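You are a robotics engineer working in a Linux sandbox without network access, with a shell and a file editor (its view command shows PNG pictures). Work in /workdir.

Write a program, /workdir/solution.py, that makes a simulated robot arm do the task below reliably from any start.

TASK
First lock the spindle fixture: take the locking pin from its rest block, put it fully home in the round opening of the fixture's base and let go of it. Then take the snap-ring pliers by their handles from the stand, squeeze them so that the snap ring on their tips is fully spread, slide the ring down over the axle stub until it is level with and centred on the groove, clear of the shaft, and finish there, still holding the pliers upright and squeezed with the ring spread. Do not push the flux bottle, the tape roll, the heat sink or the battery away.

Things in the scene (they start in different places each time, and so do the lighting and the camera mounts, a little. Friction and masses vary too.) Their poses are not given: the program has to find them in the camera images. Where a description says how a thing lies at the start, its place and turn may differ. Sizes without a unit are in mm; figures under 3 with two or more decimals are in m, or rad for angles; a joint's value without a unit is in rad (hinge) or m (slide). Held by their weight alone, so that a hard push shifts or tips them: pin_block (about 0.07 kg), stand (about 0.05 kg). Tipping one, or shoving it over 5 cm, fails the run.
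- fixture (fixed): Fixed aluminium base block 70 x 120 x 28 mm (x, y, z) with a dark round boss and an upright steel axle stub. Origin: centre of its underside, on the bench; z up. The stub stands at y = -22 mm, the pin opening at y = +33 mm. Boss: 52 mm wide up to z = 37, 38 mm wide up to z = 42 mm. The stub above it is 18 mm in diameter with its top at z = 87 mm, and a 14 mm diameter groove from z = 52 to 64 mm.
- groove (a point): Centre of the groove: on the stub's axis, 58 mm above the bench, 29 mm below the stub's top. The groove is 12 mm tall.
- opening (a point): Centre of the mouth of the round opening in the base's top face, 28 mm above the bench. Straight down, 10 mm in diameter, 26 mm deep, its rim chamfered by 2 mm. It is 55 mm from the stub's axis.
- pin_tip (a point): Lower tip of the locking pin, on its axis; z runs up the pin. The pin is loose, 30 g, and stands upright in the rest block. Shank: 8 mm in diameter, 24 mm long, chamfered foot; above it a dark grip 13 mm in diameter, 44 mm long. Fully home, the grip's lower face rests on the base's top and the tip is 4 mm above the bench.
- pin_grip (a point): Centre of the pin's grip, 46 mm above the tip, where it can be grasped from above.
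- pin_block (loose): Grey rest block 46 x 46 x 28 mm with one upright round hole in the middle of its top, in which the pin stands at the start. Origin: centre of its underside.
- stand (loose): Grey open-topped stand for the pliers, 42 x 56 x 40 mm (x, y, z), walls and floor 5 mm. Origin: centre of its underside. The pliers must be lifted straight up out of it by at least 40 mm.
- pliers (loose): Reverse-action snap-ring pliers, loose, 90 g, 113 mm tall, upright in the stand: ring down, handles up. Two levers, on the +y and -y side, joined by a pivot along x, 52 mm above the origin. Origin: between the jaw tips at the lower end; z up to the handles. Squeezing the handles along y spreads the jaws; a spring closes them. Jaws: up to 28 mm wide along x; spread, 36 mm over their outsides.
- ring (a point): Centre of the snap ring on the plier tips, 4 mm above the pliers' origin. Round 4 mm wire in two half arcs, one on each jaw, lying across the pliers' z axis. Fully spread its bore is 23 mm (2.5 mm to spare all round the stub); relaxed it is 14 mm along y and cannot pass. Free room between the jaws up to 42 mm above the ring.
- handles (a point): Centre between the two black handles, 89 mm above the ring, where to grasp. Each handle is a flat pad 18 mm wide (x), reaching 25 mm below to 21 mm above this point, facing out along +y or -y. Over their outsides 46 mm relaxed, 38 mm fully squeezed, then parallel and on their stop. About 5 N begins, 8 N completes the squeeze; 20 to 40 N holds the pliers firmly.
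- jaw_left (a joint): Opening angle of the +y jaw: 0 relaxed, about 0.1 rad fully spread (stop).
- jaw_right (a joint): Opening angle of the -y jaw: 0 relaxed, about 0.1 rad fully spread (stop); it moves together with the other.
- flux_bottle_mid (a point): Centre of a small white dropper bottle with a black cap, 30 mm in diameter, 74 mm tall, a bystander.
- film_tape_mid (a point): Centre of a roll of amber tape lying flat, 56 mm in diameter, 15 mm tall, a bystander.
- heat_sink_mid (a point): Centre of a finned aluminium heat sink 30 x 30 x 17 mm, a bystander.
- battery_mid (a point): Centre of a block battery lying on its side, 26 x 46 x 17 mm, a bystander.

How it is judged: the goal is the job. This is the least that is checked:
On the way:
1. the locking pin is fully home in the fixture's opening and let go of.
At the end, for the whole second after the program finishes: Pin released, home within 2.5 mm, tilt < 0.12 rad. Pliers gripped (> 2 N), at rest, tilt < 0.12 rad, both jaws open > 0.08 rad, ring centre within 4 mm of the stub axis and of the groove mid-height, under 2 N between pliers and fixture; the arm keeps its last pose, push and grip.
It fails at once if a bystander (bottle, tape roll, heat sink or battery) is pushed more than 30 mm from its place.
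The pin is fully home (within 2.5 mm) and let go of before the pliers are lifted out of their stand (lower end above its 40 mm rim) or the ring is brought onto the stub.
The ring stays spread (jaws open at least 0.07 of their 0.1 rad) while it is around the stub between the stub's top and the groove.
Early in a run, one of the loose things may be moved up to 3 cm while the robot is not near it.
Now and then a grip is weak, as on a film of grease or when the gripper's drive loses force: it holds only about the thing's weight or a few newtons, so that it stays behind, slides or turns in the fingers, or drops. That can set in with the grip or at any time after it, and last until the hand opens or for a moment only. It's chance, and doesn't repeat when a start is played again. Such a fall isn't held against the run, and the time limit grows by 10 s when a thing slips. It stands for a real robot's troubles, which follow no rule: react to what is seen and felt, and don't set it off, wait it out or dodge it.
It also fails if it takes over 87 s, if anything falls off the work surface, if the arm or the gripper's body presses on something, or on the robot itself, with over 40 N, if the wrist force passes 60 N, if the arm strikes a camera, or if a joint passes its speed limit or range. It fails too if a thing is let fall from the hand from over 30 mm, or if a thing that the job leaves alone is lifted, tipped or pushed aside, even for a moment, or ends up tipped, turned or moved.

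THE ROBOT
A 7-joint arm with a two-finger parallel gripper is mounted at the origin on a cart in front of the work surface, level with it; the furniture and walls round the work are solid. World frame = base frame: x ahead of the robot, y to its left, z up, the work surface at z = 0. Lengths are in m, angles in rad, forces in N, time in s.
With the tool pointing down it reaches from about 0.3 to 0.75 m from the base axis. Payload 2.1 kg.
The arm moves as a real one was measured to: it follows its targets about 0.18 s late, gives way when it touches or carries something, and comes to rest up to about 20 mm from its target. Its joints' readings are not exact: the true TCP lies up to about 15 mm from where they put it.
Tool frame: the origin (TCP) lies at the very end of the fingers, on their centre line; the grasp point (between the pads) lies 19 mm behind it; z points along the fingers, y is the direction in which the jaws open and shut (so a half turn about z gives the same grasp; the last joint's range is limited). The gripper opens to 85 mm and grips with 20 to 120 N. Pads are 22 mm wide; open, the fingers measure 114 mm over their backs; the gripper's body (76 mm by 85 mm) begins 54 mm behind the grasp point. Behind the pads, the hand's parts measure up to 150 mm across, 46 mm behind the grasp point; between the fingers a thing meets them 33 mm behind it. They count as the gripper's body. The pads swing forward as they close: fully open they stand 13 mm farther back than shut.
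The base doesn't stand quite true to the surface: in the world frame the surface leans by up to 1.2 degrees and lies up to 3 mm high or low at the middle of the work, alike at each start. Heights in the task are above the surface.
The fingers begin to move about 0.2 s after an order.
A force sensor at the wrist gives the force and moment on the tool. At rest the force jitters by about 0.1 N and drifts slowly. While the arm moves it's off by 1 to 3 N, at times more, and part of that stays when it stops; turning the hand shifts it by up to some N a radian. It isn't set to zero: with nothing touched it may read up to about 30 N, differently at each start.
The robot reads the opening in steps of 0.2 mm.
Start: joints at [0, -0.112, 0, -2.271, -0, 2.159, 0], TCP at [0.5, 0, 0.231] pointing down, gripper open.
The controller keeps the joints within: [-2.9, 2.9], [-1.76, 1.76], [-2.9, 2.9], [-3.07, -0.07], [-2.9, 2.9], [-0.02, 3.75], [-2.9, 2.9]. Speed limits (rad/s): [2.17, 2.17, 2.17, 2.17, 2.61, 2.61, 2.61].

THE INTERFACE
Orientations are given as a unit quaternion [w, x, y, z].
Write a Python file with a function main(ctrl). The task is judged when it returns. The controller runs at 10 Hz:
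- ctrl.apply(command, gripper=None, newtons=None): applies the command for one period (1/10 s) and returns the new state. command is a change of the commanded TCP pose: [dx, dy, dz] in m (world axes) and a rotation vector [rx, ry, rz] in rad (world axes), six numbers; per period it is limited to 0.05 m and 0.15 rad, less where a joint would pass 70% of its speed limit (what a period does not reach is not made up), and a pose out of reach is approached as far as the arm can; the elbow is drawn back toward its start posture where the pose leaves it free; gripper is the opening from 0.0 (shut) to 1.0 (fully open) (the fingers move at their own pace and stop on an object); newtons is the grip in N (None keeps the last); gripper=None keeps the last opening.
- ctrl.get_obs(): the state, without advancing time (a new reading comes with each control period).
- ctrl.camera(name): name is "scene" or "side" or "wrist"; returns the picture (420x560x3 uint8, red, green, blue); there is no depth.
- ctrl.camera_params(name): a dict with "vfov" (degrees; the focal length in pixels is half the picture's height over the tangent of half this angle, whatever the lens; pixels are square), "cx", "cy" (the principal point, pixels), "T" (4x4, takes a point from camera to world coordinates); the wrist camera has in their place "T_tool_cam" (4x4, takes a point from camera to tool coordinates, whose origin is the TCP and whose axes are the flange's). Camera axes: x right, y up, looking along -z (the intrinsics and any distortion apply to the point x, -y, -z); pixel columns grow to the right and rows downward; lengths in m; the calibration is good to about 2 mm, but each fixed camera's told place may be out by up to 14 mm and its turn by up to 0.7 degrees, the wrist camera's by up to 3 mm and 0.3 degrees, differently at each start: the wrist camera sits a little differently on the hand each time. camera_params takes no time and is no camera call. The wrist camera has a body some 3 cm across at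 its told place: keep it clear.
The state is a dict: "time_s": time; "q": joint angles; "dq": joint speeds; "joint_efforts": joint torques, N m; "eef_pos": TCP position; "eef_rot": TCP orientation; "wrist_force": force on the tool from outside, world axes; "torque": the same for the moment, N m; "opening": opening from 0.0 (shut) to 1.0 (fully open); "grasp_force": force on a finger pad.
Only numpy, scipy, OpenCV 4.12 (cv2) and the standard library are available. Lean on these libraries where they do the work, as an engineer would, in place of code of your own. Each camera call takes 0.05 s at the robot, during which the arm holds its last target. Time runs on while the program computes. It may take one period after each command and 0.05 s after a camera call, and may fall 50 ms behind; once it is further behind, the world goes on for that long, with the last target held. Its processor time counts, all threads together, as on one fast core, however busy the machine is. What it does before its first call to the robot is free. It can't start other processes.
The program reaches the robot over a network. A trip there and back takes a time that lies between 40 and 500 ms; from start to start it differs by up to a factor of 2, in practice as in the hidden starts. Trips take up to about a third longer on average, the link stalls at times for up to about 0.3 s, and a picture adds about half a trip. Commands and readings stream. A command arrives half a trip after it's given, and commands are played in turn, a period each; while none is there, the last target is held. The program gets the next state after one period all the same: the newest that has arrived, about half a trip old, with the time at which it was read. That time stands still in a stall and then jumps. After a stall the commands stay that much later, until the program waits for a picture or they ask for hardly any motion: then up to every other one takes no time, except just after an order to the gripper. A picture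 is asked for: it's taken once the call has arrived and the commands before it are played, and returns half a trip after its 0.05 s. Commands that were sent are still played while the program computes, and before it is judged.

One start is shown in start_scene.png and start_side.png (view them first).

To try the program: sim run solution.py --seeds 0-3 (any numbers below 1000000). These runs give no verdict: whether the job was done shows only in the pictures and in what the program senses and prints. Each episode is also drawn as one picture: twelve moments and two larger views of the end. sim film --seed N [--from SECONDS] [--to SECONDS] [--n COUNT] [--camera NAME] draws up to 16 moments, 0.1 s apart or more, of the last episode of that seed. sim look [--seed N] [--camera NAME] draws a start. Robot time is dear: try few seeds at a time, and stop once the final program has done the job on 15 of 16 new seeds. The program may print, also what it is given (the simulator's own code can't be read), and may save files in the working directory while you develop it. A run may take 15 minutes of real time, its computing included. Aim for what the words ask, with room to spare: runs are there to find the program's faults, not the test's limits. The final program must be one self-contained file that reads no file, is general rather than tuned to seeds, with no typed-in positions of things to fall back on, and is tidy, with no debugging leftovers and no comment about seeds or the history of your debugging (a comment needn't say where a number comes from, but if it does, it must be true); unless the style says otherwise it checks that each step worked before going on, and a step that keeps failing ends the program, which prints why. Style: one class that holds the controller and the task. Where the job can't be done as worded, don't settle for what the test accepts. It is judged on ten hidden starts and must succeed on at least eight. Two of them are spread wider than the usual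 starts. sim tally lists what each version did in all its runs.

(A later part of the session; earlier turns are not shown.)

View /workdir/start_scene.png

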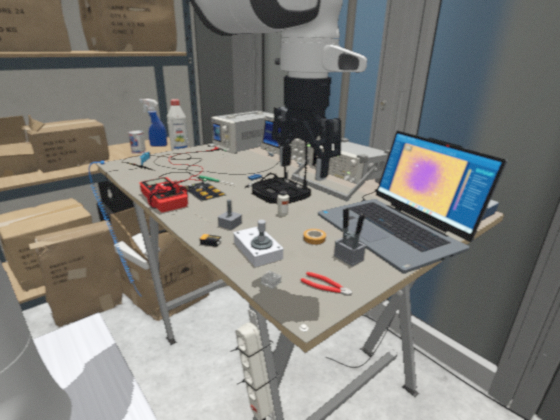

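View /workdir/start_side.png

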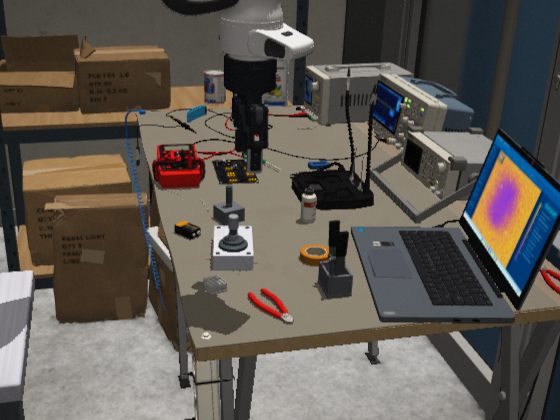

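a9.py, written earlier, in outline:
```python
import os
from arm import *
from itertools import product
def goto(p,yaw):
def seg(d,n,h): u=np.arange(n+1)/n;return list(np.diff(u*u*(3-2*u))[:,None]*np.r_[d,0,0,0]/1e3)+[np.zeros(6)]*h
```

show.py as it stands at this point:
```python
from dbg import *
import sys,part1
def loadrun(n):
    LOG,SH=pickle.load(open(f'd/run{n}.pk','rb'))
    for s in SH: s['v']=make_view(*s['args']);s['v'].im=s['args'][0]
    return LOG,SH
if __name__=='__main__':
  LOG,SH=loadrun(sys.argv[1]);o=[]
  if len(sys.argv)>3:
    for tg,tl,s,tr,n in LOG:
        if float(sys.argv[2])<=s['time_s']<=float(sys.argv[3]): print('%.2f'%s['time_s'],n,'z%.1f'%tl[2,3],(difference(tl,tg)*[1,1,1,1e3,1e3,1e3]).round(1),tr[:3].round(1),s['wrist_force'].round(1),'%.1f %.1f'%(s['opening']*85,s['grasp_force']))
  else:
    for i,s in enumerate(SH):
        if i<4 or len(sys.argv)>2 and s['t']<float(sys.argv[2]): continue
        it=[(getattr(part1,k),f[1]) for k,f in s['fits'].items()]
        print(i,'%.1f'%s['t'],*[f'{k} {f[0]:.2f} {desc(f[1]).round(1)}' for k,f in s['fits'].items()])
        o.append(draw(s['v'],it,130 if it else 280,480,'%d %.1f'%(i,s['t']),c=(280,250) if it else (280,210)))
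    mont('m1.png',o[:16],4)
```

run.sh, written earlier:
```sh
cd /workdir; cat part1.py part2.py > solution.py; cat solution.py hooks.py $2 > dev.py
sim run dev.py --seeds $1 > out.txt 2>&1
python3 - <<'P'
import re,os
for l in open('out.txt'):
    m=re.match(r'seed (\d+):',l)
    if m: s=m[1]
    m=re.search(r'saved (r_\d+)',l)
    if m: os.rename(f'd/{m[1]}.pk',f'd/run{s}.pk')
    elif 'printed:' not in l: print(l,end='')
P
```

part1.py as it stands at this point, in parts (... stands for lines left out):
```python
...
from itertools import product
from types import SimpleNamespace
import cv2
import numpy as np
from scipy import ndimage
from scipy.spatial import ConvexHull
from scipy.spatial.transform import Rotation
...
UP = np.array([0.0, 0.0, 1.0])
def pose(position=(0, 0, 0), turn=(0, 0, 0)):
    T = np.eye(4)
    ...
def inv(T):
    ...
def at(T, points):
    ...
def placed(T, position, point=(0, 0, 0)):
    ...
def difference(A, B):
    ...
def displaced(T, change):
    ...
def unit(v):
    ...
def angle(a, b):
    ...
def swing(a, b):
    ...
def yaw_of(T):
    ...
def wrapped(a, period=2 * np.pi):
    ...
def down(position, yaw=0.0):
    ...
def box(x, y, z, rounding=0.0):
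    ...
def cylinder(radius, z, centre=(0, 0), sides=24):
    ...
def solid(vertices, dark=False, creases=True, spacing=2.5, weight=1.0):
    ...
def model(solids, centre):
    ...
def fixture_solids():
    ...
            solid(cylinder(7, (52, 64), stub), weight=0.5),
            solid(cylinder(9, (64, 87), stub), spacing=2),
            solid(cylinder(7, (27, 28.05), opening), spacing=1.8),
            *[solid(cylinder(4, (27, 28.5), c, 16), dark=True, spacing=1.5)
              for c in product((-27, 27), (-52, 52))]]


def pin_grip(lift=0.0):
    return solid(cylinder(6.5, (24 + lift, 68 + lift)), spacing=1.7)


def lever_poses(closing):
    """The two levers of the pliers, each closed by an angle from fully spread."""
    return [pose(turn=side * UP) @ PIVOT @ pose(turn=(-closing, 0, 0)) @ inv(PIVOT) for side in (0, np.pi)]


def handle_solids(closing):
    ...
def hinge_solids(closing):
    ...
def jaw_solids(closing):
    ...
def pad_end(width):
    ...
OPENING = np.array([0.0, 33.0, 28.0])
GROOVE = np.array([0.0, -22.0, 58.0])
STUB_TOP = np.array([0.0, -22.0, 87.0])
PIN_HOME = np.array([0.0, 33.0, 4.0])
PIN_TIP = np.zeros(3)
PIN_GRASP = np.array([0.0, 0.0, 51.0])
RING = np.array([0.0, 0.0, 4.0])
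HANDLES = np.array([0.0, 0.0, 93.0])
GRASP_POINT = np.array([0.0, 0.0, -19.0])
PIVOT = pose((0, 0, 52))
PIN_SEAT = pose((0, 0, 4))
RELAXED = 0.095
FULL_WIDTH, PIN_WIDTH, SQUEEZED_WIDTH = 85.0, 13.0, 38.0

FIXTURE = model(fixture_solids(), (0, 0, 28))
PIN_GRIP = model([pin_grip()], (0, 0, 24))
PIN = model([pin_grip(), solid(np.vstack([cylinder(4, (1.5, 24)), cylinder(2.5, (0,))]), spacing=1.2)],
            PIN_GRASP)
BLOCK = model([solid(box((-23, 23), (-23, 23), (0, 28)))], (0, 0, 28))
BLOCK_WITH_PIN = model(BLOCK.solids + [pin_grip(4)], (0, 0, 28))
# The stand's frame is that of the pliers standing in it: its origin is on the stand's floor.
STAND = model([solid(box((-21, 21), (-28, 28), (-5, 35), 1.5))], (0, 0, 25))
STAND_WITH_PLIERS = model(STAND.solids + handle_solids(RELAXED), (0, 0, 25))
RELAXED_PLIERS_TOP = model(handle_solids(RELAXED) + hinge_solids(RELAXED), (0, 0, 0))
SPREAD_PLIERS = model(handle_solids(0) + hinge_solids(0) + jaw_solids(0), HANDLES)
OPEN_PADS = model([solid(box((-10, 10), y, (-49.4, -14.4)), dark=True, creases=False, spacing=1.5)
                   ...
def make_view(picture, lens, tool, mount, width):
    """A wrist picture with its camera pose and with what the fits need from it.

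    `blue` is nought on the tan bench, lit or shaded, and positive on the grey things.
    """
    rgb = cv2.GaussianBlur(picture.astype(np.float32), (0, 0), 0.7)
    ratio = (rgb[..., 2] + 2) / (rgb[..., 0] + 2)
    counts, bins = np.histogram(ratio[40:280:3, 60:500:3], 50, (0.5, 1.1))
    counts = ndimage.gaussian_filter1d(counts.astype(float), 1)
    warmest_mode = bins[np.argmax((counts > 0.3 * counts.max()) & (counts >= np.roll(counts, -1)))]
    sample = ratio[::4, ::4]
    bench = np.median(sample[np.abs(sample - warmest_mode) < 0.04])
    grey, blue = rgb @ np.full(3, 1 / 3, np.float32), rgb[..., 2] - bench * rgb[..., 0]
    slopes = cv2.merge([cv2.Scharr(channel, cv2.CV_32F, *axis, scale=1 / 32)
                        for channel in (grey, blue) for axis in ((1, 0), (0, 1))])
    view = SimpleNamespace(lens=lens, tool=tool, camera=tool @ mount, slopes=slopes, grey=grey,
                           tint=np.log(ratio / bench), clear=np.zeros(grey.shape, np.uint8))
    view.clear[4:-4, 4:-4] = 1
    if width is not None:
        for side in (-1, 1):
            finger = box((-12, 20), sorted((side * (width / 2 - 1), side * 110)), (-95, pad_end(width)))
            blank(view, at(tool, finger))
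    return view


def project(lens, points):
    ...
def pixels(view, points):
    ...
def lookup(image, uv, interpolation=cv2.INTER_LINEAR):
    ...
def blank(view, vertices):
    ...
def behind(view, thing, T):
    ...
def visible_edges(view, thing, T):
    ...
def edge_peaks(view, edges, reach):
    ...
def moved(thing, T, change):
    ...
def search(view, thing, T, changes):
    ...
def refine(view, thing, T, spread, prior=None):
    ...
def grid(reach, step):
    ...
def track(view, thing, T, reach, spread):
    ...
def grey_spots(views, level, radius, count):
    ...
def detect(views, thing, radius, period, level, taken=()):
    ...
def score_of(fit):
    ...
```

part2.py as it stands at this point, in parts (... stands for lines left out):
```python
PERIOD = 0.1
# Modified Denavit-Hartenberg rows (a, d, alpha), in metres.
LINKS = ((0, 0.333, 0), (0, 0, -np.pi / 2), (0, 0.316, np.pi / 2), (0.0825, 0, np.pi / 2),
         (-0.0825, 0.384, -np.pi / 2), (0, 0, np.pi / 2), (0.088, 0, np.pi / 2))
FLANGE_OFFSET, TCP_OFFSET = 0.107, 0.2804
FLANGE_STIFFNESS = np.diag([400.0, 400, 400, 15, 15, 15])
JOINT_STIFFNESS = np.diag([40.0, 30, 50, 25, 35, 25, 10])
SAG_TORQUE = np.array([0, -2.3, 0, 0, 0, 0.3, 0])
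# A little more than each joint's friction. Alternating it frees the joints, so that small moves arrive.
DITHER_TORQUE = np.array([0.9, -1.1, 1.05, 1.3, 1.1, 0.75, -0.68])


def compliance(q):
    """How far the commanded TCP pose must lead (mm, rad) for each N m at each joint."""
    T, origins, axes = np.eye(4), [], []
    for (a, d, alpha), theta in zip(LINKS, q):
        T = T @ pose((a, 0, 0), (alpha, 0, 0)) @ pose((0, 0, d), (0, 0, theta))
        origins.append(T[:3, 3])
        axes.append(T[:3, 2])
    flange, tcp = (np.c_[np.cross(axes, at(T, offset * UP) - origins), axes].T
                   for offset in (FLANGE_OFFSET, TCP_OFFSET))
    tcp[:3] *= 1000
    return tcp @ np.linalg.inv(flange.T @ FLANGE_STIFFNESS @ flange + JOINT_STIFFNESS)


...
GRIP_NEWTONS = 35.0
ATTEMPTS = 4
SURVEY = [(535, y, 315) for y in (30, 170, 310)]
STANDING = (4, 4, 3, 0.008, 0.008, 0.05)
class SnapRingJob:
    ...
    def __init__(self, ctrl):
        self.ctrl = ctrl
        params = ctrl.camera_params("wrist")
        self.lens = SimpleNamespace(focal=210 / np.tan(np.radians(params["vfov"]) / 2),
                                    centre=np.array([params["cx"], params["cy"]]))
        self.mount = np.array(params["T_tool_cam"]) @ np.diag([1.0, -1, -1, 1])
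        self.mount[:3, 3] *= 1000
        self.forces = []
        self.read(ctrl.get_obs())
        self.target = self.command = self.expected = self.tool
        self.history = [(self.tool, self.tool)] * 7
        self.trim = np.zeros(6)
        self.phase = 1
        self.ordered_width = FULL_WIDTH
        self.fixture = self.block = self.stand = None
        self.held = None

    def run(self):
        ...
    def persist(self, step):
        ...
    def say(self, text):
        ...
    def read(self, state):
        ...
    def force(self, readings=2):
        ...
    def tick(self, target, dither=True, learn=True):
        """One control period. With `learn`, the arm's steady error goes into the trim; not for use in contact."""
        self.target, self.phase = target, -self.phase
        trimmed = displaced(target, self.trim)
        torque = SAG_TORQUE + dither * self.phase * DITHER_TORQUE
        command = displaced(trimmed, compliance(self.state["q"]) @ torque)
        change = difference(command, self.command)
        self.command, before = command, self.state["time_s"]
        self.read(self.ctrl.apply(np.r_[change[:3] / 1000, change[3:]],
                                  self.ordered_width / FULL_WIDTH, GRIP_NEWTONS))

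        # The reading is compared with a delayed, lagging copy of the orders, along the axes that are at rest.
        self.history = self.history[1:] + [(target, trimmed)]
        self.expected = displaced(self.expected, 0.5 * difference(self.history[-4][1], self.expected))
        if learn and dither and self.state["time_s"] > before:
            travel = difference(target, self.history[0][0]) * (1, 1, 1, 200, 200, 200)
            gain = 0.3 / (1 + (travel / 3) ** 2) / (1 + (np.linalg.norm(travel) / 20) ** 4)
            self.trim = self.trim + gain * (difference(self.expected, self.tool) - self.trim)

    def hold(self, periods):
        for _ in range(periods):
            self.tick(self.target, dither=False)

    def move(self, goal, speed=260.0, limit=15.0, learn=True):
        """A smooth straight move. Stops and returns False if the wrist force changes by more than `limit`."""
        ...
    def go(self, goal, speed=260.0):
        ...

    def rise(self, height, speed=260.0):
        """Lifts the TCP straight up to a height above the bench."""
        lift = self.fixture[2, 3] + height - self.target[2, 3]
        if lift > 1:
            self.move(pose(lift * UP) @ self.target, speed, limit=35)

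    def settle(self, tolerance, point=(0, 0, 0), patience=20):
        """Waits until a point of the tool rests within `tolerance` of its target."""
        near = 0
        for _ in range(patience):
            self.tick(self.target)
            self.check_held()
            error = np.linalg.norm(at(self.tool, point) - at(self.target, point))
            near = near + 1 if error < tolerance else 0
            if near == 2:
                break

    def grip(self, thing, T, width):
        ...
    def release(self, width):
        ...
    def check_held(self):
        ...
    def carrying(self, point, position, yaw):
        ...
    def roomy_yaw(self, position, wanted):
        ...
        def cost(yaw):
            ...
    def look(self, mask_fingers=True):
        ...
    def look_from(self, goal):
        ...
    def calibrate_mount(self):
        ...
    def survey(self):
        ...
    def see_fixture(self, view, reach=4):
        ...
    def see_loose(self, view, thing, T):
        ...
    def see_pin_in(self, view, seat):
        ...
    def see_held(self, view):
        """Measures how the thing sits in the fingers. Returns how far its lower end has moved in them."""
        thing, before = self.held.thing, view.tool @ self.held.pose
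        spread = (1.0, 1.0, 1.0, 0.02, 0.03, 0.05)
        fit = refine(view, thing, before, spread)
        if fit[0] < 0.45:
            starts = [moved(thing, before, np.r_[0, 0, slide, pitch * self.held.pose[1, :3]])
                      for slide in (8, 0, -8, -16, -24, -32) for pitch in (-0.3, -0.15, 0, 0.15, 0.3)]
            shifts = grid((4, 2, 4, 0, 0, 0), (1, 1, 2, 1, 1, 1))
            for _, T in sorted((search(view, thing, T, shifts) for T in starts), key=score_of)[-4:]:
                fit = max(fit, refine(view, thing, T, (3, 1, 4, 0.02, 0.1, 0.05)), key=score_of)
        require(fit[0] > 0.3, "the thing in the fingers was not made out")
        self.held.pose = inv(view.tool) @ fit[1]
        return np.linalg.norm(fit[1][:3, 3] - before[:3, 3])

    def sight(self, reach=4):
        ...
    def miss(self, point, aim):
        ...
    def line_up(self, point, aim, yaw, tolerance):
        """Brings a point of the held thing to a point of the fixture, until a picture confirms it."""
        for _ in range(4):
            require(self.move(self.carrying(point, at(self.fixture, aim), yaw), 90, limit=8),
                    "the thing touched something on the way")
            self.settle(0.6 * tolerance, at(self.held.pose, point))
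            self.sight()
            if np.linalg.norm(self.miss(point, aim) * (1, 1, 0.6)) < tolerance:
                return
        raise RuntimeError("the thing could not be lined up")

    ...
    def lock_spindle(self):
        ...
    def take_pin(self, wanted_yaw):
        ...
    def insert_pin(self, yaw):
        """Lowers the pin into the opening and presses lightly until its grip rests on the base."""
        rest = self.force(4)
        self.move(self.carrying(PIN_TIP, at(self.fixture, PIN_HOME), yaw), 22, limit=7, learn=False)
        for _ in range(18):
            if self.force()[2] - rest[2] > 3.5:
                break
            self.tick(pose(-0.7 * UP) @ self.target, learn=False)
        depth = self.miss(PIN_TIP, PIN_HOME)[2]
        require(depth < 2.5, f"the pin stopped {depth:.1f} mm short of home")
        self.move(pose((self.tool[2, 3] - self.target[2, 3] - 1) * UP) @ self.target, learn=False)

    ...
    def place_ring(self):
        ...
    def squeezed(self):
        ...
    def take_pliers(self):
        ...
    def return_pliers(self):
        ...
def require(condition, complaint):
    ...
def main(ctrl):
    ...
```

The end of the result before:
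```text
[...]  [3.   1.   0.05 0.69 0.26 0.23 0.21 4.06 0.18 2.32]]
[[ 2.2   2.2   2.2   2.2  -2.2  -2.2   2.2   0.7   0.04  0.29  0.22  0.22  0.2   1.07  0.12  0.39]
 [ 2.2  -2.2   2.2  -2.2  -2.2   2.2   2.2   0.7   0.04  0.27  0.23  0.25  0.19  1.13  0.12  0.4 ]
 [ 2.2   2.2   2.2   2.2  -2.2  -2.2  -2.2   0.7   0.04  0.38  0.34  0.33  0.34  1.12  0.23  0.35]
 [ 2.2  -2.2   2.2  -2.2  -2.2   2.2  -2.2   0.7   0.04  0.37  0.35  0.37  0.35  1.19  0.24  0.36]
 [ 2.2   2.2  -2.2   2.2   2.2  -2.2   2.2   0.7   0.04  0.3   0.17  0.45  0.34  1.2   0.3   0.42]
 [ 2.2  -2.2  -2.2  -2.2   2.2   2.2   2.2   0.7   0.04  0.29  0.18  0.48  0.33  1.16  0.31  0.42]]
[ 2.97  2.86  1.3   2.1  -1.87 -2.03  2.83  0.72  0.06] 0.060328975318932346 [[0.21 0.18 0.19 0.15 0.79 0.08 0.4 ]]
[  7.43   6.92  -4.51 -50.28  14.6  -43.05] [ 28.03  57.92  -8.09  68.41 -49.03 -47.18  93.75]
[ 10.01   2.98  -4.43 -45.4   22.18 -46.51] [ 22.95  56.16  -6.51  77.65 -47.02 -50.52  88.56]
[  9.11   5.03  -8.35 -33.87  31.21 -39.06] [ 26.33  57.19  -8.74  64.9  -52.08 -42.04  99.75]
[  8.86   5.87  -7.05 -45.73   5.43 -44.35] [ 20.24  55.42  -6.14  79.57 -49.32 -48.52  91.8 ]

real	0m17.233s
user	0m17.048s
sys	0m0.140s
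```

```bash
cd /workdir; cat > a10.py <<'E'
from a9 import *
import sys
W=np.array([.5,.5,1,1,1,.5,2])
Cs=[np.linalg.pinv(Js[30])@Js[30]@np.linalg.inv(Ms[30][1]) for Q,Ms,Js,f in SC]
amp=lambda X:np.max([abs(X[:,:7]*F@C.T) for C in Cs],0)
mu=np.r_[np.array(eval(sys.argv[1]))*1.8,.7,.05];sd=np.r_[np.full(7,.6),.2,.015]
for it in range(14):
    X=mu+sd*rng.standard_normal((200,9));X[:,8]=abs(X[:,8]);R=ev(X);o=np.argsort(R@W+100*np.maximum(amp(X)-.042,0).sum(1))[:25];mu=X[o].mean(0);sd=X[o].std(0)*1.2
print(sys.argv[1],mu,mu[:7]*F,ev(mu[None]),amp(mu[None])*1e3)
E
for s in 1,1,1,1,-1,-1,1 1,1,1,-1,-1,1,1 1,1,1,-1,-1,-1,1 1,1,1,1,-1,1,1; do python3 a10.py $s & done; wait
```

```bash
cd /workdir; cat > t5.py <<'E'
from show import *
# band heights from pictures of the pin standing in its block
V=load('p2');items=[]
for v in V[4:6]: items.append((v,refine(v,BLOCK_WITH_PIN,track(v,BLOCK_WITH_PIN,pose((508,402,10),(0,0,-.29)),12,(5,5,5,.02,.02,.1))[1],(5,5,5,.02,.02,.1))[1]@PIN_SEAT))
for n in (2,3):
    LOG,SH=loadrun(n);items.append((SH[5]['v'],SH[5]['fits']['PIN_GRIP'][1]))
    items.append((SH[6]['v'],SH[6]['fits']['PIN'][1]))
z=np.arange(20,72,.25)
for v,T in items:
    e=at(inv(T),v.camera[:3,3]);d=unit(e[:2])*6.5
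    g=lookup(v.grey,pixels(v,at(T,np.c_[np.tile(d,(len(z),1)),z]))[None])[0];s=np.gradient(ndimage.gaussian_filter1d(g,1.5))
    print([(float(z[i]),round(float(s[i]),1)) for i in range(1,len(z)-1) if abs(s[i])>.7 and abs(s[i])>=max(abs(s[i-1]),abs(s[i+1]))])
E
python3 t5.py
```

```text
1,1,1,-1,-1,1,1 [ 2.15  2.03  1.31 -2.11 -0.97  1.09  0.68  0.74  0.02] [ 1.72  2.43  0.85 -2.22 -0.85  0.64  0.38] [[0.54 0.2  0.48 0.2  1.06 0.34 0.45]] [[16.46 14.9   9.17 20.6  22.77 39.67 33.3 ]]
1,1,1,1,-1,1,1 [ 2.22  2.02  1.16  1.22 -0.94  1.26  0.66  0.92  0.04] [ 1.78  2.42  0.75  1.28 -0.82  0.74  0.37] [[0.48 0.19 0.36 0.35 1.43 0.39 0.37]] [[16.88 42.    9.35 39.43 22.44 18.54 32.75]]
1,1,1,1,-1,-1,1 [ 1.94  1.78  1.27  1.06 -0.95 -1.09  0.6   1.07  0.03] [ 1.55  2.13  0.82  1.11 -0.83 -0.64  0.34] [[0.89 0.51 0.42 0.41 1.04 0.42 0.28]] [[15.6  34.    8.58 44.2  21.67 26.52 30.38]]
1,1,1,-1,-1,-1,1 [ 2.03  1.84  1.32 -1.96 -0.98 -1.47  0.6   0.73  0.02] [ 1.62  2.21  0.86 -2.05 -0.86 -0.86  0.33] [[0.64 0.33 0.66 0.33 1.55 0.52 0.45]] [[15.7   9.9   8.66  8.42 22.29  7.92 30.78]]
```

```text
[(25.25, -1.9), (29.75, 1.8), (33.0, -2.3), (61.75, 3.1), (64.75, -3.3), (69.0, 1.3)]
[(25.0, -1.8), (29.75, 2.1), (33.25, -2.7), (61.75, 3.3), (65.25, -3.7), (68.75, 1.4)]
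[(25.5, -1.5), (29.25, 2.6), (32.75, -2.8), (64.0, 4.0), (67.5, -4.1), (71.0, 1.1)]
[(24.75, -4.0), (29.25, 4.4), (32.0, -5.2), (61.75, 5.9), (64.25, -7.8), (68.5, 1.9)]
[(24.0, -2.0), (25.25, -1.9), (28.75, 2.9), (32.5, -2.7), (63.75, 4.2), (66.75, -4.5)]
[(25.0, -4.7), (29.25, 5.6), (32.0, -5.9), (62.0, 7.4), (64.5, -8.1)]
```

```bash
cd /workdir; cat > ed.py <<'E'
def sub(f,*pairs):
    s=open(f).read()
    for a,b in zip(pairs[::2],pairs[1::2]):
        if isinstance(a,tuple):
            i=s.index(a[0]);j=s.index(a[1],i);s=s[:i]+b+s[j:]
        else:
            assert s.count(a)==1,(s.count(a),a);s=s.replace(a,b)
    open(f,'w').write(s)
E
python3 - <<'E'
from ed import sub
sub('part1.py',('def pin_grip','def lever_poses'),'''def grip_solids(lift=0.0):
    """The pin's grip and the two light bands round it."""
    return [solid(cylinder(6.5, (24.7 + lift, 68 + lift)), spacing=1.7),
            *[solid(cylinder(6.6, (z + lift, z + 2.4 + lift), sides=32), spacing=1.0) for z in (29.4, 61.6)]]


''','model([pin_grip()],','model(grip_solids(),',
('PIN = model(','BLOCK ='),'''PIN = model(grip_solids() + [solid(np.vstack([cylinder(3.95, (1.5, 24)), cylinder(2.5, (0,))]), spacing=1.2)],
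            PIN_GRASP)
''','[pin_grip(4)]','grip_solids(4)',
'side * (width / 2 - 1)','side * (width / 2 + 1.5)',
'''            finger = box((-12, 20), sorted((side * (width / 2 + 1.5), side * 110)), (-95, pad_end(width)))
            blank(view, at(tool, finger))''','''            for (inner, outer), end in (((1.5, 16), pad_end(width)), ((1.5, 80), pad_end(width) - 36)):
                y = sorted((side * (width / 2 + inner), side * (width / 2 + outer)))
                blank(view, at(tool, box((-11, 20), y, (-95, end))))''')
sub('part2.py',('SAG_TORQUE =','    T, origins'),'''SAG_TORQUE = np.array([-0.3, -1.4, 0, 0.8, -0.1, 0.05, 0])
FRICTION_TORQUE = np.array([0.8, 1.2, 0.65, 1.05, 0.9, 0.6, 0.55])
# Alternated each period, this frees the joints from their friction while the fingers hardly shake.
DITHER_TORQUE = np.array([1.7, 2.4, 0.95, -2.2, -1.0, 0.68, 0.5])


def jacobian_and_stiffness(q):
    """The TCP's Jacobian (mm, rad) and the stiffness of the arm's servo in joint space."""
''','    return tcp @ np.linalg.inv(flange.T @ FLANGE_STIFFNESS @ flange + JOINT_STIFFNESS)','    return tcp, flange.T @ FLANGE_STIFFNESS @ flange + JOINT_STIFFNESS',
'self.trim = np.zeros(6)','self.trim = np.zeros(3)','self.tool)] * 7','self.tool)] * 8',
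('        self.target, self.phase =','        change = difference(command'),'''        jacobian, stiffness = jacobian_and_stiffness(self.state["q"])
        joint_speeds = np.linalg.pinv(jacobian) @ difference(target, self.target) / PERIOD
        self.target, self.phase = target, -self.phase
        torque = (SAG_TORQUE + 0.75 * FRICTION_TORQUE * np.tanh(joint_speeds / 0.025)
                  + dither * self.phase * DITHER_TORQUE)
        trimmed = pose(self.trim) @ target
        command = displaced(trimmed, jacobian @ np.linalg.solve(stiffness, torque))
''',('            travel = difference','    def hold'),'''            travel = difference(target, self.history[0][0]) * (1, 1, 1, 200, 200, 200)
            gain = 0.25 / (1 + (travel[:3] / 2.5) ** 2) / (1 + (np.linalg.norm(travel) / 20) ** 4)
            self.trim = self.trim + gain * (self.gap(self.expected) - self.trim)

    def gap(self, tool):
        """From the working point (the held thing's lower end, else the grasp point) to its place at `tool`."""
        point = self.held.pose[:3, 3] if self.held else GRASP_POINT
        return at(tool, point) - at(self.tool, point)

''',('    def settle','            near = near + 1'),'''    def settle(self, tolerance, patience=18):
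        """Waits until the working point rests within `tolerance` of its target."""
        near, last = 0, self.gap(self.target)
        for _ in range(patience):
            self.tick(self.target)
            self.check_held()
            gap = self.gap(self.target)
            error, last = np.linalg.norm(gap + last) / 2, gap
''','self.settle(0.6 * tolerance, at(self.held.pose, point))','self.settle(0.6 * tolerance)',
'''yaw), 22, limit=7, learn=False)
        for _ in range(18):
            if self.force()[2] - rest[2] > 3.5:''','''yaw), 20, limit=14, learn=False)
        for _ in range(22):
            if self.force(4)[2] - rest[2] > 4.0:''',
'pose(-0.7 * UP)','pose(-0.6 * UP)',
'spread = (1.0, 1.0, 1.0, 0.02, 0.03, 0.05)','spread = (0.7, 1.0, 0.3, 0.02, 0.03, 0.05)')
E
bash run.sh 2-3; python3 show.py 3
```

View /workdir/m1.png

```text
seed 2: stopped at 10.63 s: the program stopped with an error, or used up its computing time (10.63 s, 0.75 s of it while the program computed)
  peaks (forces smoothed over 0.04 s; joint_speed as a share of its limit): {'wrist_N': 1.85, 'joint_speed': 0.33}
    Traceback (most recent call last):
      File "/workdir/dev.py", line 833, in main
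        try: JOB.run()
             ~~~~~~~^^
      File "/workdir/dev.py", line 467, in run
        self.persist(step)
        ~~~~~~~~~~~~^^^^^^
      File "/workdir/dev.py", line 476, in persist
        return step()
      File "/workdir/dev.py", line 705, in lock_spindle
        self.take_pin(yaw)
        ~~~~~~~~~~~~~^^^^^
      File "/workdir/dev.py", line 732, in take_pin
        self.settle(1.0, GRASP_POINT)
        ~~~~~~~~~~~^^^^^^^^^^^^^^^^^^
      File "/workdir/dev.py", line 559, in settle
        for _ in range(patience):
                 ~~~~~^^^^^^^^^^
    TypeError: only integer scalar arrays can be converted to a scalar index
seed 3: stopped at 11.88 s: the program stopped with an error, or used up its computing time (11.88 s, 0.91 s of it while the program computed)
  peaks (forces smoothed over 0.04 s; joint_speed as a share of its limit): {'wrist_N': 2.04, 'joint_speed': 0.38}
    Traceback (most recent call last):
      File "/workdir/dev.py", line 833, in main
        try: JOB.run()
             ~~~~~~~^^
      File "/workdir/dev.py", line 467, in run
        self.persist(step)
        ~~~~~~~~~~~~^^^^^^
      File "/workdir/dev.py", line 476, in persist
        return step()
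      File "/workdir/dev.py", line 705, in lock_spindle
        self.take_pin(yaw)
        ~~~~~~~~~~~~~^^^^^
      File "/workdir/dev.py", line 732, in take_pin
        self.settle(1.0, GRASP_POINT)
        ~~~~~~~~~~~^^^^^^^^^^^^^^^^^^
      File "/workdir/dev.py", line 559, in settle
        for _ in range(patience):
                 ~~~~~^^^^^^^^^^
    TypeError: only integer scalar arrays can be converted to a scalar index
seed 2 drawn, picture: /workdir/pics/film_16_2.png
seed 3 drawn, picture: /workdir/pics/film_16_3.png
2 run
4 9.3 BLOCK_WITH_PIN 0.69 [503.6 405.8   8.6 -16.7  16.8   3.8]
5 10.9 BLOCK_WITH_PIN 0.71 [504.3 406.6   9.6 -14.4  13.4   3.7] PIN_GRIP 0.55 [504.3 407.4  12.5 -13.3   8.7   3.7]
```

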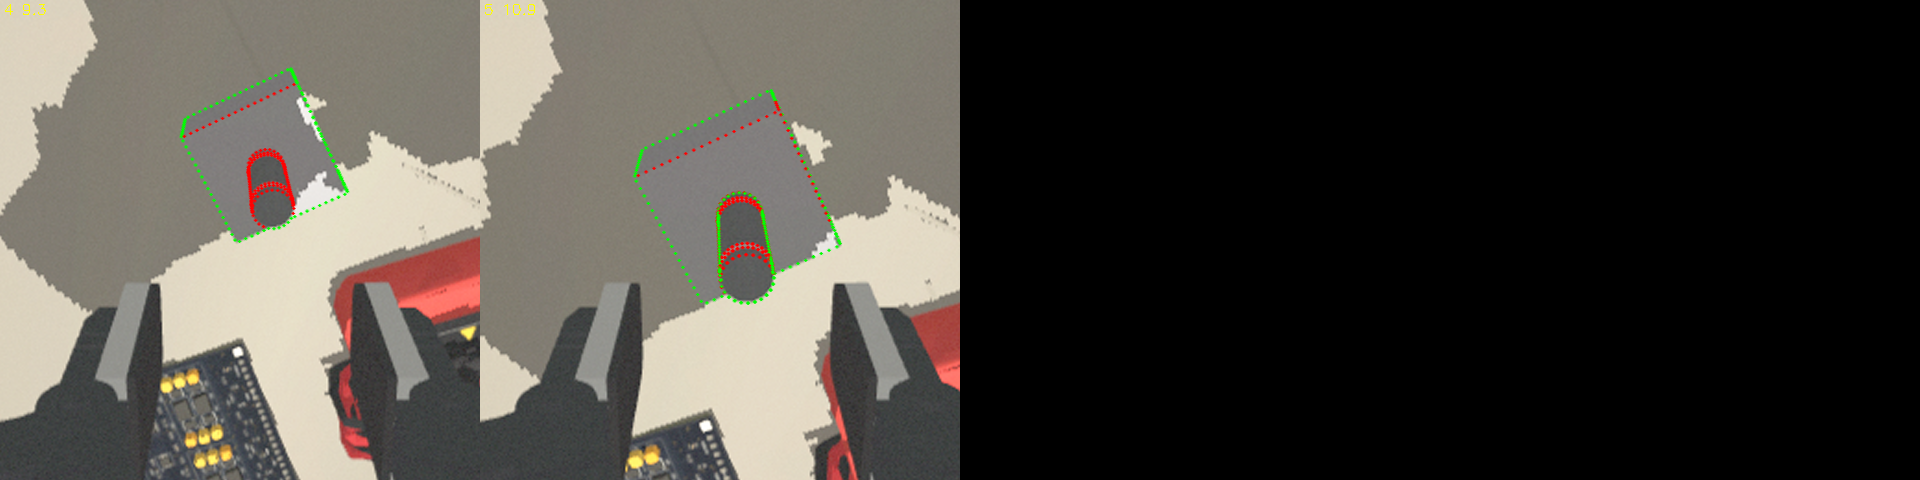

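```bash
cd /workdir; sed -i 's/self.settle(1.0, GRASP_POINT)/self.settle(1.0)/' part2.py; python3 - <<'E'
from ed import sub
sub('hooks.py',"        n='r_%d'","""        print('grip',[(round(l[2]['time_s'],1),round(l[2]['grasp_force']),round(l[2]['opening']*85,1)) for a,l in zip(LOG,LOG[1:]) if abs(a[2]['grasp_force']-l[2]['grasp_force'])>4])
        n='r_%d'""")
E
bash run.sh 2-3; python3 show.py 3
```

View /workdir/m1.png

```text
seed 2: stopped at 87.00 s: out of time (87.0 s, 0.82 s of it while the program computed)
  peaks (forces smoothed over 0.04 s; joint_speed as a share of its limit): {'wrist_N': 6.69, 'joint_speed': 0.39}
       miss 18.1 [2.1 0.5 0.3] {'PIN': 0.63, 'FIXTURE': 0.71} [-1.9 -0.5 34.1  9.1  2.9 -0.7]
       miss 20.6 [-2.1 -0.4 -1.8] {'PIN': 0.65, 'FIXTURE': 0.71} [-1.8 -0.5 34.5 12.   4.3 -0.9]
       miss 22.9 [1.1 0.4 0. ] {'PIN': 0.66, 'FIXTURE': 0.71} [-1.6 -0.5 34.9 13.8  4.5 -1.3]
       miss 26.2 [-0.3  1.9 -3.1] {'PIN': 0.66, 'FIXTURE': 0.71} [-1.6 -0.5 34.9 13.8  4.5 -1.3]
    [ 28.6 s] the pin is home and let go of
       miss 40.9 [ 2.6 -0.5 -0.8] {'SPREAD_P': 0.49, 'FIXTURE': 0.78} [-1.4 -1.7 78.3  7.5 17.8 -0. ]
       miss 43.2 [ 0.9 -0.8  0.6] {'SPREAD_P': 0.5, 'FIXTURE': 0.78} [-1.3 -1.7 78.9 10.8 16.5 -0. ]
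       miss 45.7 [ 2.5 -0.4  1.4] {'SPREAD_P': 0.5, 'FIXTURE': 0.77} [-1.2 -1.6 79.2 10.9 16.   0. ]
       miss 47.9 [ 0.3 -0.4  0.5] {'SPREAD_P': 0.5, 'FIXTURE': 0.78} [-1.1 -1.6 79.5 13.1 16.  -0. ]
    [ 47.9 s] place_ring: the pliers are not fully squeezed
       miss 65.6 [3.3 0.5 1.1] {'SPREAD_P': 0.49, 'FIXTURE': 0.77} [ 0.4 -0.5 78.6  6.5  4.8  0. ]
       miss 67.8 [ 1. -1.  0.] {'SPREAD_P': 0.51, 'FIXTURE': 0.78} [ 0.6 -0.5 79.2  9.1  4.9 -0. ]
       miss 70.1 [ 0.7 -0.  -0.5] {'SPREAD_P': 0.5, 'FIXTURE': 0.8} [ 0.7 -0.5 79.6 10.5  5.3 -0.1]
       miss 71.2 [1.5 0.1 1. ] {'SPREAD_P': 0.49, 'FIXTURE': 0.78} [ 0.8 -0.5 79.8 10.6  4.8 -0.1]
    [ 71.2 s] place_ring: the thing could not be lined up
    grip [(11.6, 35, 11.9), (26.8, 0, 18.9), (34.8, 6, 47.1), (34.9, 40, 36.3), (52.9, 4, 43.3), (53.0, 0, 59.2), (59.6, 6, 48.4), (59.7, 38, 36.3), (76.4, 4, 44.7), (83.1, 6, 48.4), (83.2, 39, 36.3)]
seed 3: stopped at 87.00 s: out of time (87.0 s, 1.28 s of it while the program computed)
  peaks (forces smoothed over 0.04 s; joint_speed as a share of its limit): {'wrist_N': 8.75, 'joint_speed': 0.41}
       miss 20.1 [ 1.4 -3.3  0.3] {'PIN': 0.68, 'FIXTURE': 0.64} [-0.4 -0.3 32.9 11.8  1.  -1. ]
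       miss 22.3 [-0.4  1.1 -1. ] {'PIN': 0.69, 'FIXTURE': 0.66} [-0.3 -0.4 33.2 13.   1.6 -1.3]
       miss 24.4 [-1.   1.2 -0.7] {'PIN': 0.68, 'FIXTURE': 0.66} [-0.2 -0.4 33.4 13.8  2.4 -1.5]
       miss 25.7 [-0.3  0.2 -0.1] {'PIN': 0.69, 'FIXTURE': 0.66} [-0.2 -0.4 33.6 16.   1.9 -1.8]
       miss 29.0 [-0.1  2.2 -3.8] {'PIN': 0.69, 'FIXTURE': 0.66} [-0.2 -0.4 33.6 16.   1.9 -1.8]
    [ 31.3 s] the pin is home and let go of
       miss 45.5 [ 0.5  0.7 -3.2] {'SPREAD_P': 0.45, 'FIXTURE': 0.75} [ 0.   0.4 78.6 10.1 -4.1  0. ]
       miss 47.8 [-1.5  1.4 -0.6] {'SPREAD_P': 0.46, 'FIXTURE': 0.75} [ 0.1  0.4 79.2 13.  -3.8 -0.1]
       miss 50.1 [-0.6  1.3 -0.7] {'SPREAD_P': 0.46, 'FIXTURE': 0.75} [ 0.3  0.4 79.6 13.4 -4.1 -0. ]
       miss 51.5 [-0.2  0.5 -1. ] {'SPREAD_P': 0.47, 'FIXTURE': 0.75} [ 0.4  0.4 79.8 13.4 -4.  -0.1]
    [ 51.5 s] place_ring: the thing could not be lined up
       miss 70.2 [ 0.9  0.7 -3.7] {'SPREAD_P': 0.45, 'FIXTURE': 0.75} [ 0.  -1.4 78.4 10.9 13.9 -0. ]
       miss 72.6 [-1.5  1.4 -0.6] {'SPREAD_P': 0.46, 'FIXTURE': 0.74} [ 0.2 -1.4 78.9 13.4 13.4 -0. ]
       miss 74.9 [-0.4  1.5 -0.9] {'SPREAD_P': 0.47, 'FIXTURE': 0.75} [ 0.4 -1.5 79.3 13.4 13.9 -0.1]
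       miss 77.2 [-0.6  0.9 -0.7] {'SPREAD_P': 0.47, 'FIXTURE': 0.74} [ 0.4 -1.5 79.5 14.6 14.  -0.1]
    [ 77.2 s] place_ring: the thing could not be lined up
    grip [(13.2, 36, 11.9), (29.7, 0, 25.3), (39.4, 5, 44.7), (39.5, 38, 36.3), (57.0, 3, 48.2), (64.2, 5, 42.0), (64.3, 38, 36.3), (82.5, 3, 47.1)]
seed 2 drawn, picture: /workdir/pics/film_18_2.png
seed 3 drawn, picture: /workdir/pics/film_18_3.png
2 run
4 9.2 BLOCK_WITH_PIN 0.69 [503.6 405.8   8.7 -17.2  14.5   3.9]
5 10.8 BLOCK_WITH_PIN 0.70 [504.1 406.5   9.4 -14.6  13.7   3.7] PIN_GRIP 0.55 [503.9 407.2  12.3 -10.6  10.7   3.7]
6 16.9 PIN 0.75 [505.4  78.3 137.7   3.7  19.4  92.2] FIXTURE 0.75 [513.3  44.7  12.7  -9.2  17.2   5. ]
7 20.1 PIN 0.68 [509.8  79.4  45.9  -4.1  16.5  92.8] FIXTURE 0.64 [511.4  49.1  11.2  -6.1  18.8   5.5]
8 22.3 PIN 0.69 [507.5  83.4  44.6  -0.3  17.4  93.2] FIXTURE 0.66 [511.3  48.9  11.2  -6.1  16.9   5.4]
9 24.4 PIN 0.68 [507.   83.2  44.9  -0.3  16.2  93.4] FIXTURE 0.66 [511.3  48.6  11.2  -5.6  17.4   5.4]
10 25.7 PIN 0.69 [509.2  80.9  46.8  -3.4  17.7  93.4] FIXTURE 0.66 [512.9  47.3  12.5  -8.4  17.3   5.3]
11 31.3 FIXTURE 0.72 [511.8  47.2  11.4  -6.   17.6   5.3] PIN_GRIP 0.58 [508.8  80.6  13.9  -4.4   9.4   5.3]
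12 34.6 STAND_WITH_PLIERS 0.82 [500.6 -78.4  19.3  -5.7  30.2   2.8]
13 36.0 STAND_WITH_PLIERS 0.81 [499.9 -74.2  18.1  -4.3  28.9   3.2] RELAXED_PLIERS_TOP 0.58 [500.4 -73.8  18.3 -10.6  25.    2.5]
14 42.9 SPREAD_PLIERS 0.46 [510.9  26.1 120.3 -10.4  26.1   2.8] FIXTURE 0.75 [510.6  45.4  10.4  -8.7  20.7   5.2]
15 45.5 SPREAD_PLIERS 0.45 [512.1  26.7  99.6  -3.5  21.9   2.8] FIXTURE 0.75 [510.5  45.9  11.4  -9.2  22.3   5.3]
16 47.8 SPREAD_PLIERS 0.46 [510.1  27.1 102.3  -5.4  24.1   2.8] FIXTURE 0.75 [510.7  45.6  11.4 -10.2  23.2   5.2]
17 50.1 SPREAD_PLIERS 0.46 [511.1  26.6 102.   -9.2  25.3   2.7] FIXTURE 0.75 [510.8  45.2  11.3 -10.6  22.8   5.1]
18 51.5 SPREAD_PLIERS 0.47 [511.7  25.7 101.9 -10.5  24.8   2.6] FIXTURE 0.75 [510.8  45.1  11.4  -9.2  22.9   5.1]
19 59.3 STAND_WITH_PLIERS 0.83 [500.4 -77.9  19.5  -7.4  20.5   3.1]
20 60.8 STAND_WITH_PLIERS 0.83 [499.8 -75.7  18.3  -8.7  18.    3.3] RELAXED_PLIERS_TOP 0.58 [499.9 -76.4  18.4 -10.7  25.2   3. ]
21 67.7 SPREAD_PLIERS 0.45 [509.3  27.3 120.5 -10.1  14.3   3.6] FIXTURE 0.75 [510.6  45.6  10.2  -8.5  21.4   5.2]
22 70.2 SPREAD_PLIERS 0.45 [512.6  26.9  99.3  -5.2  21.3   3.3] FIXTURE 0.75 [510.7  46.   11.5 -10.4  22.6   5.3]
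23 72.6 SPREAD_PLIERS 0.46 [510.1  27.2 102.3  -6.9  24.7   3.2] FIXTURE 0.74 [510.6  45.8  11.4  -9.1  23.2   5.2]
24 74.9 SPREAD_PLIERS 0.47 [511.3  26.8 101.9  -8.5  23.6   3.2] FIXTURE 0.75 [510.9  45.3  11.4 -11.   21.6   5.2]
25 77.2 SPREAD_PLIERS 0.47 [511.1  25.9 102.1  -9.   23.    3.2] FIXTURE 0.74 [510.8  45.1  11.4 -10.8  21.9   5.1]
26 85.1 STAND_WITH_PLIERS 0.79 [500.1 -78.   19.2  -9.8   9.1   3.3]
27 86.4 STAND_WITH_PLIERS 0.76 [499.6 -75.6  18.4  -8.4   6.8   3.7] RELAXED_PLIERS_TOP 0.59 [499.8 -77.3  18.4 -11.4  24.7   3.4]
```

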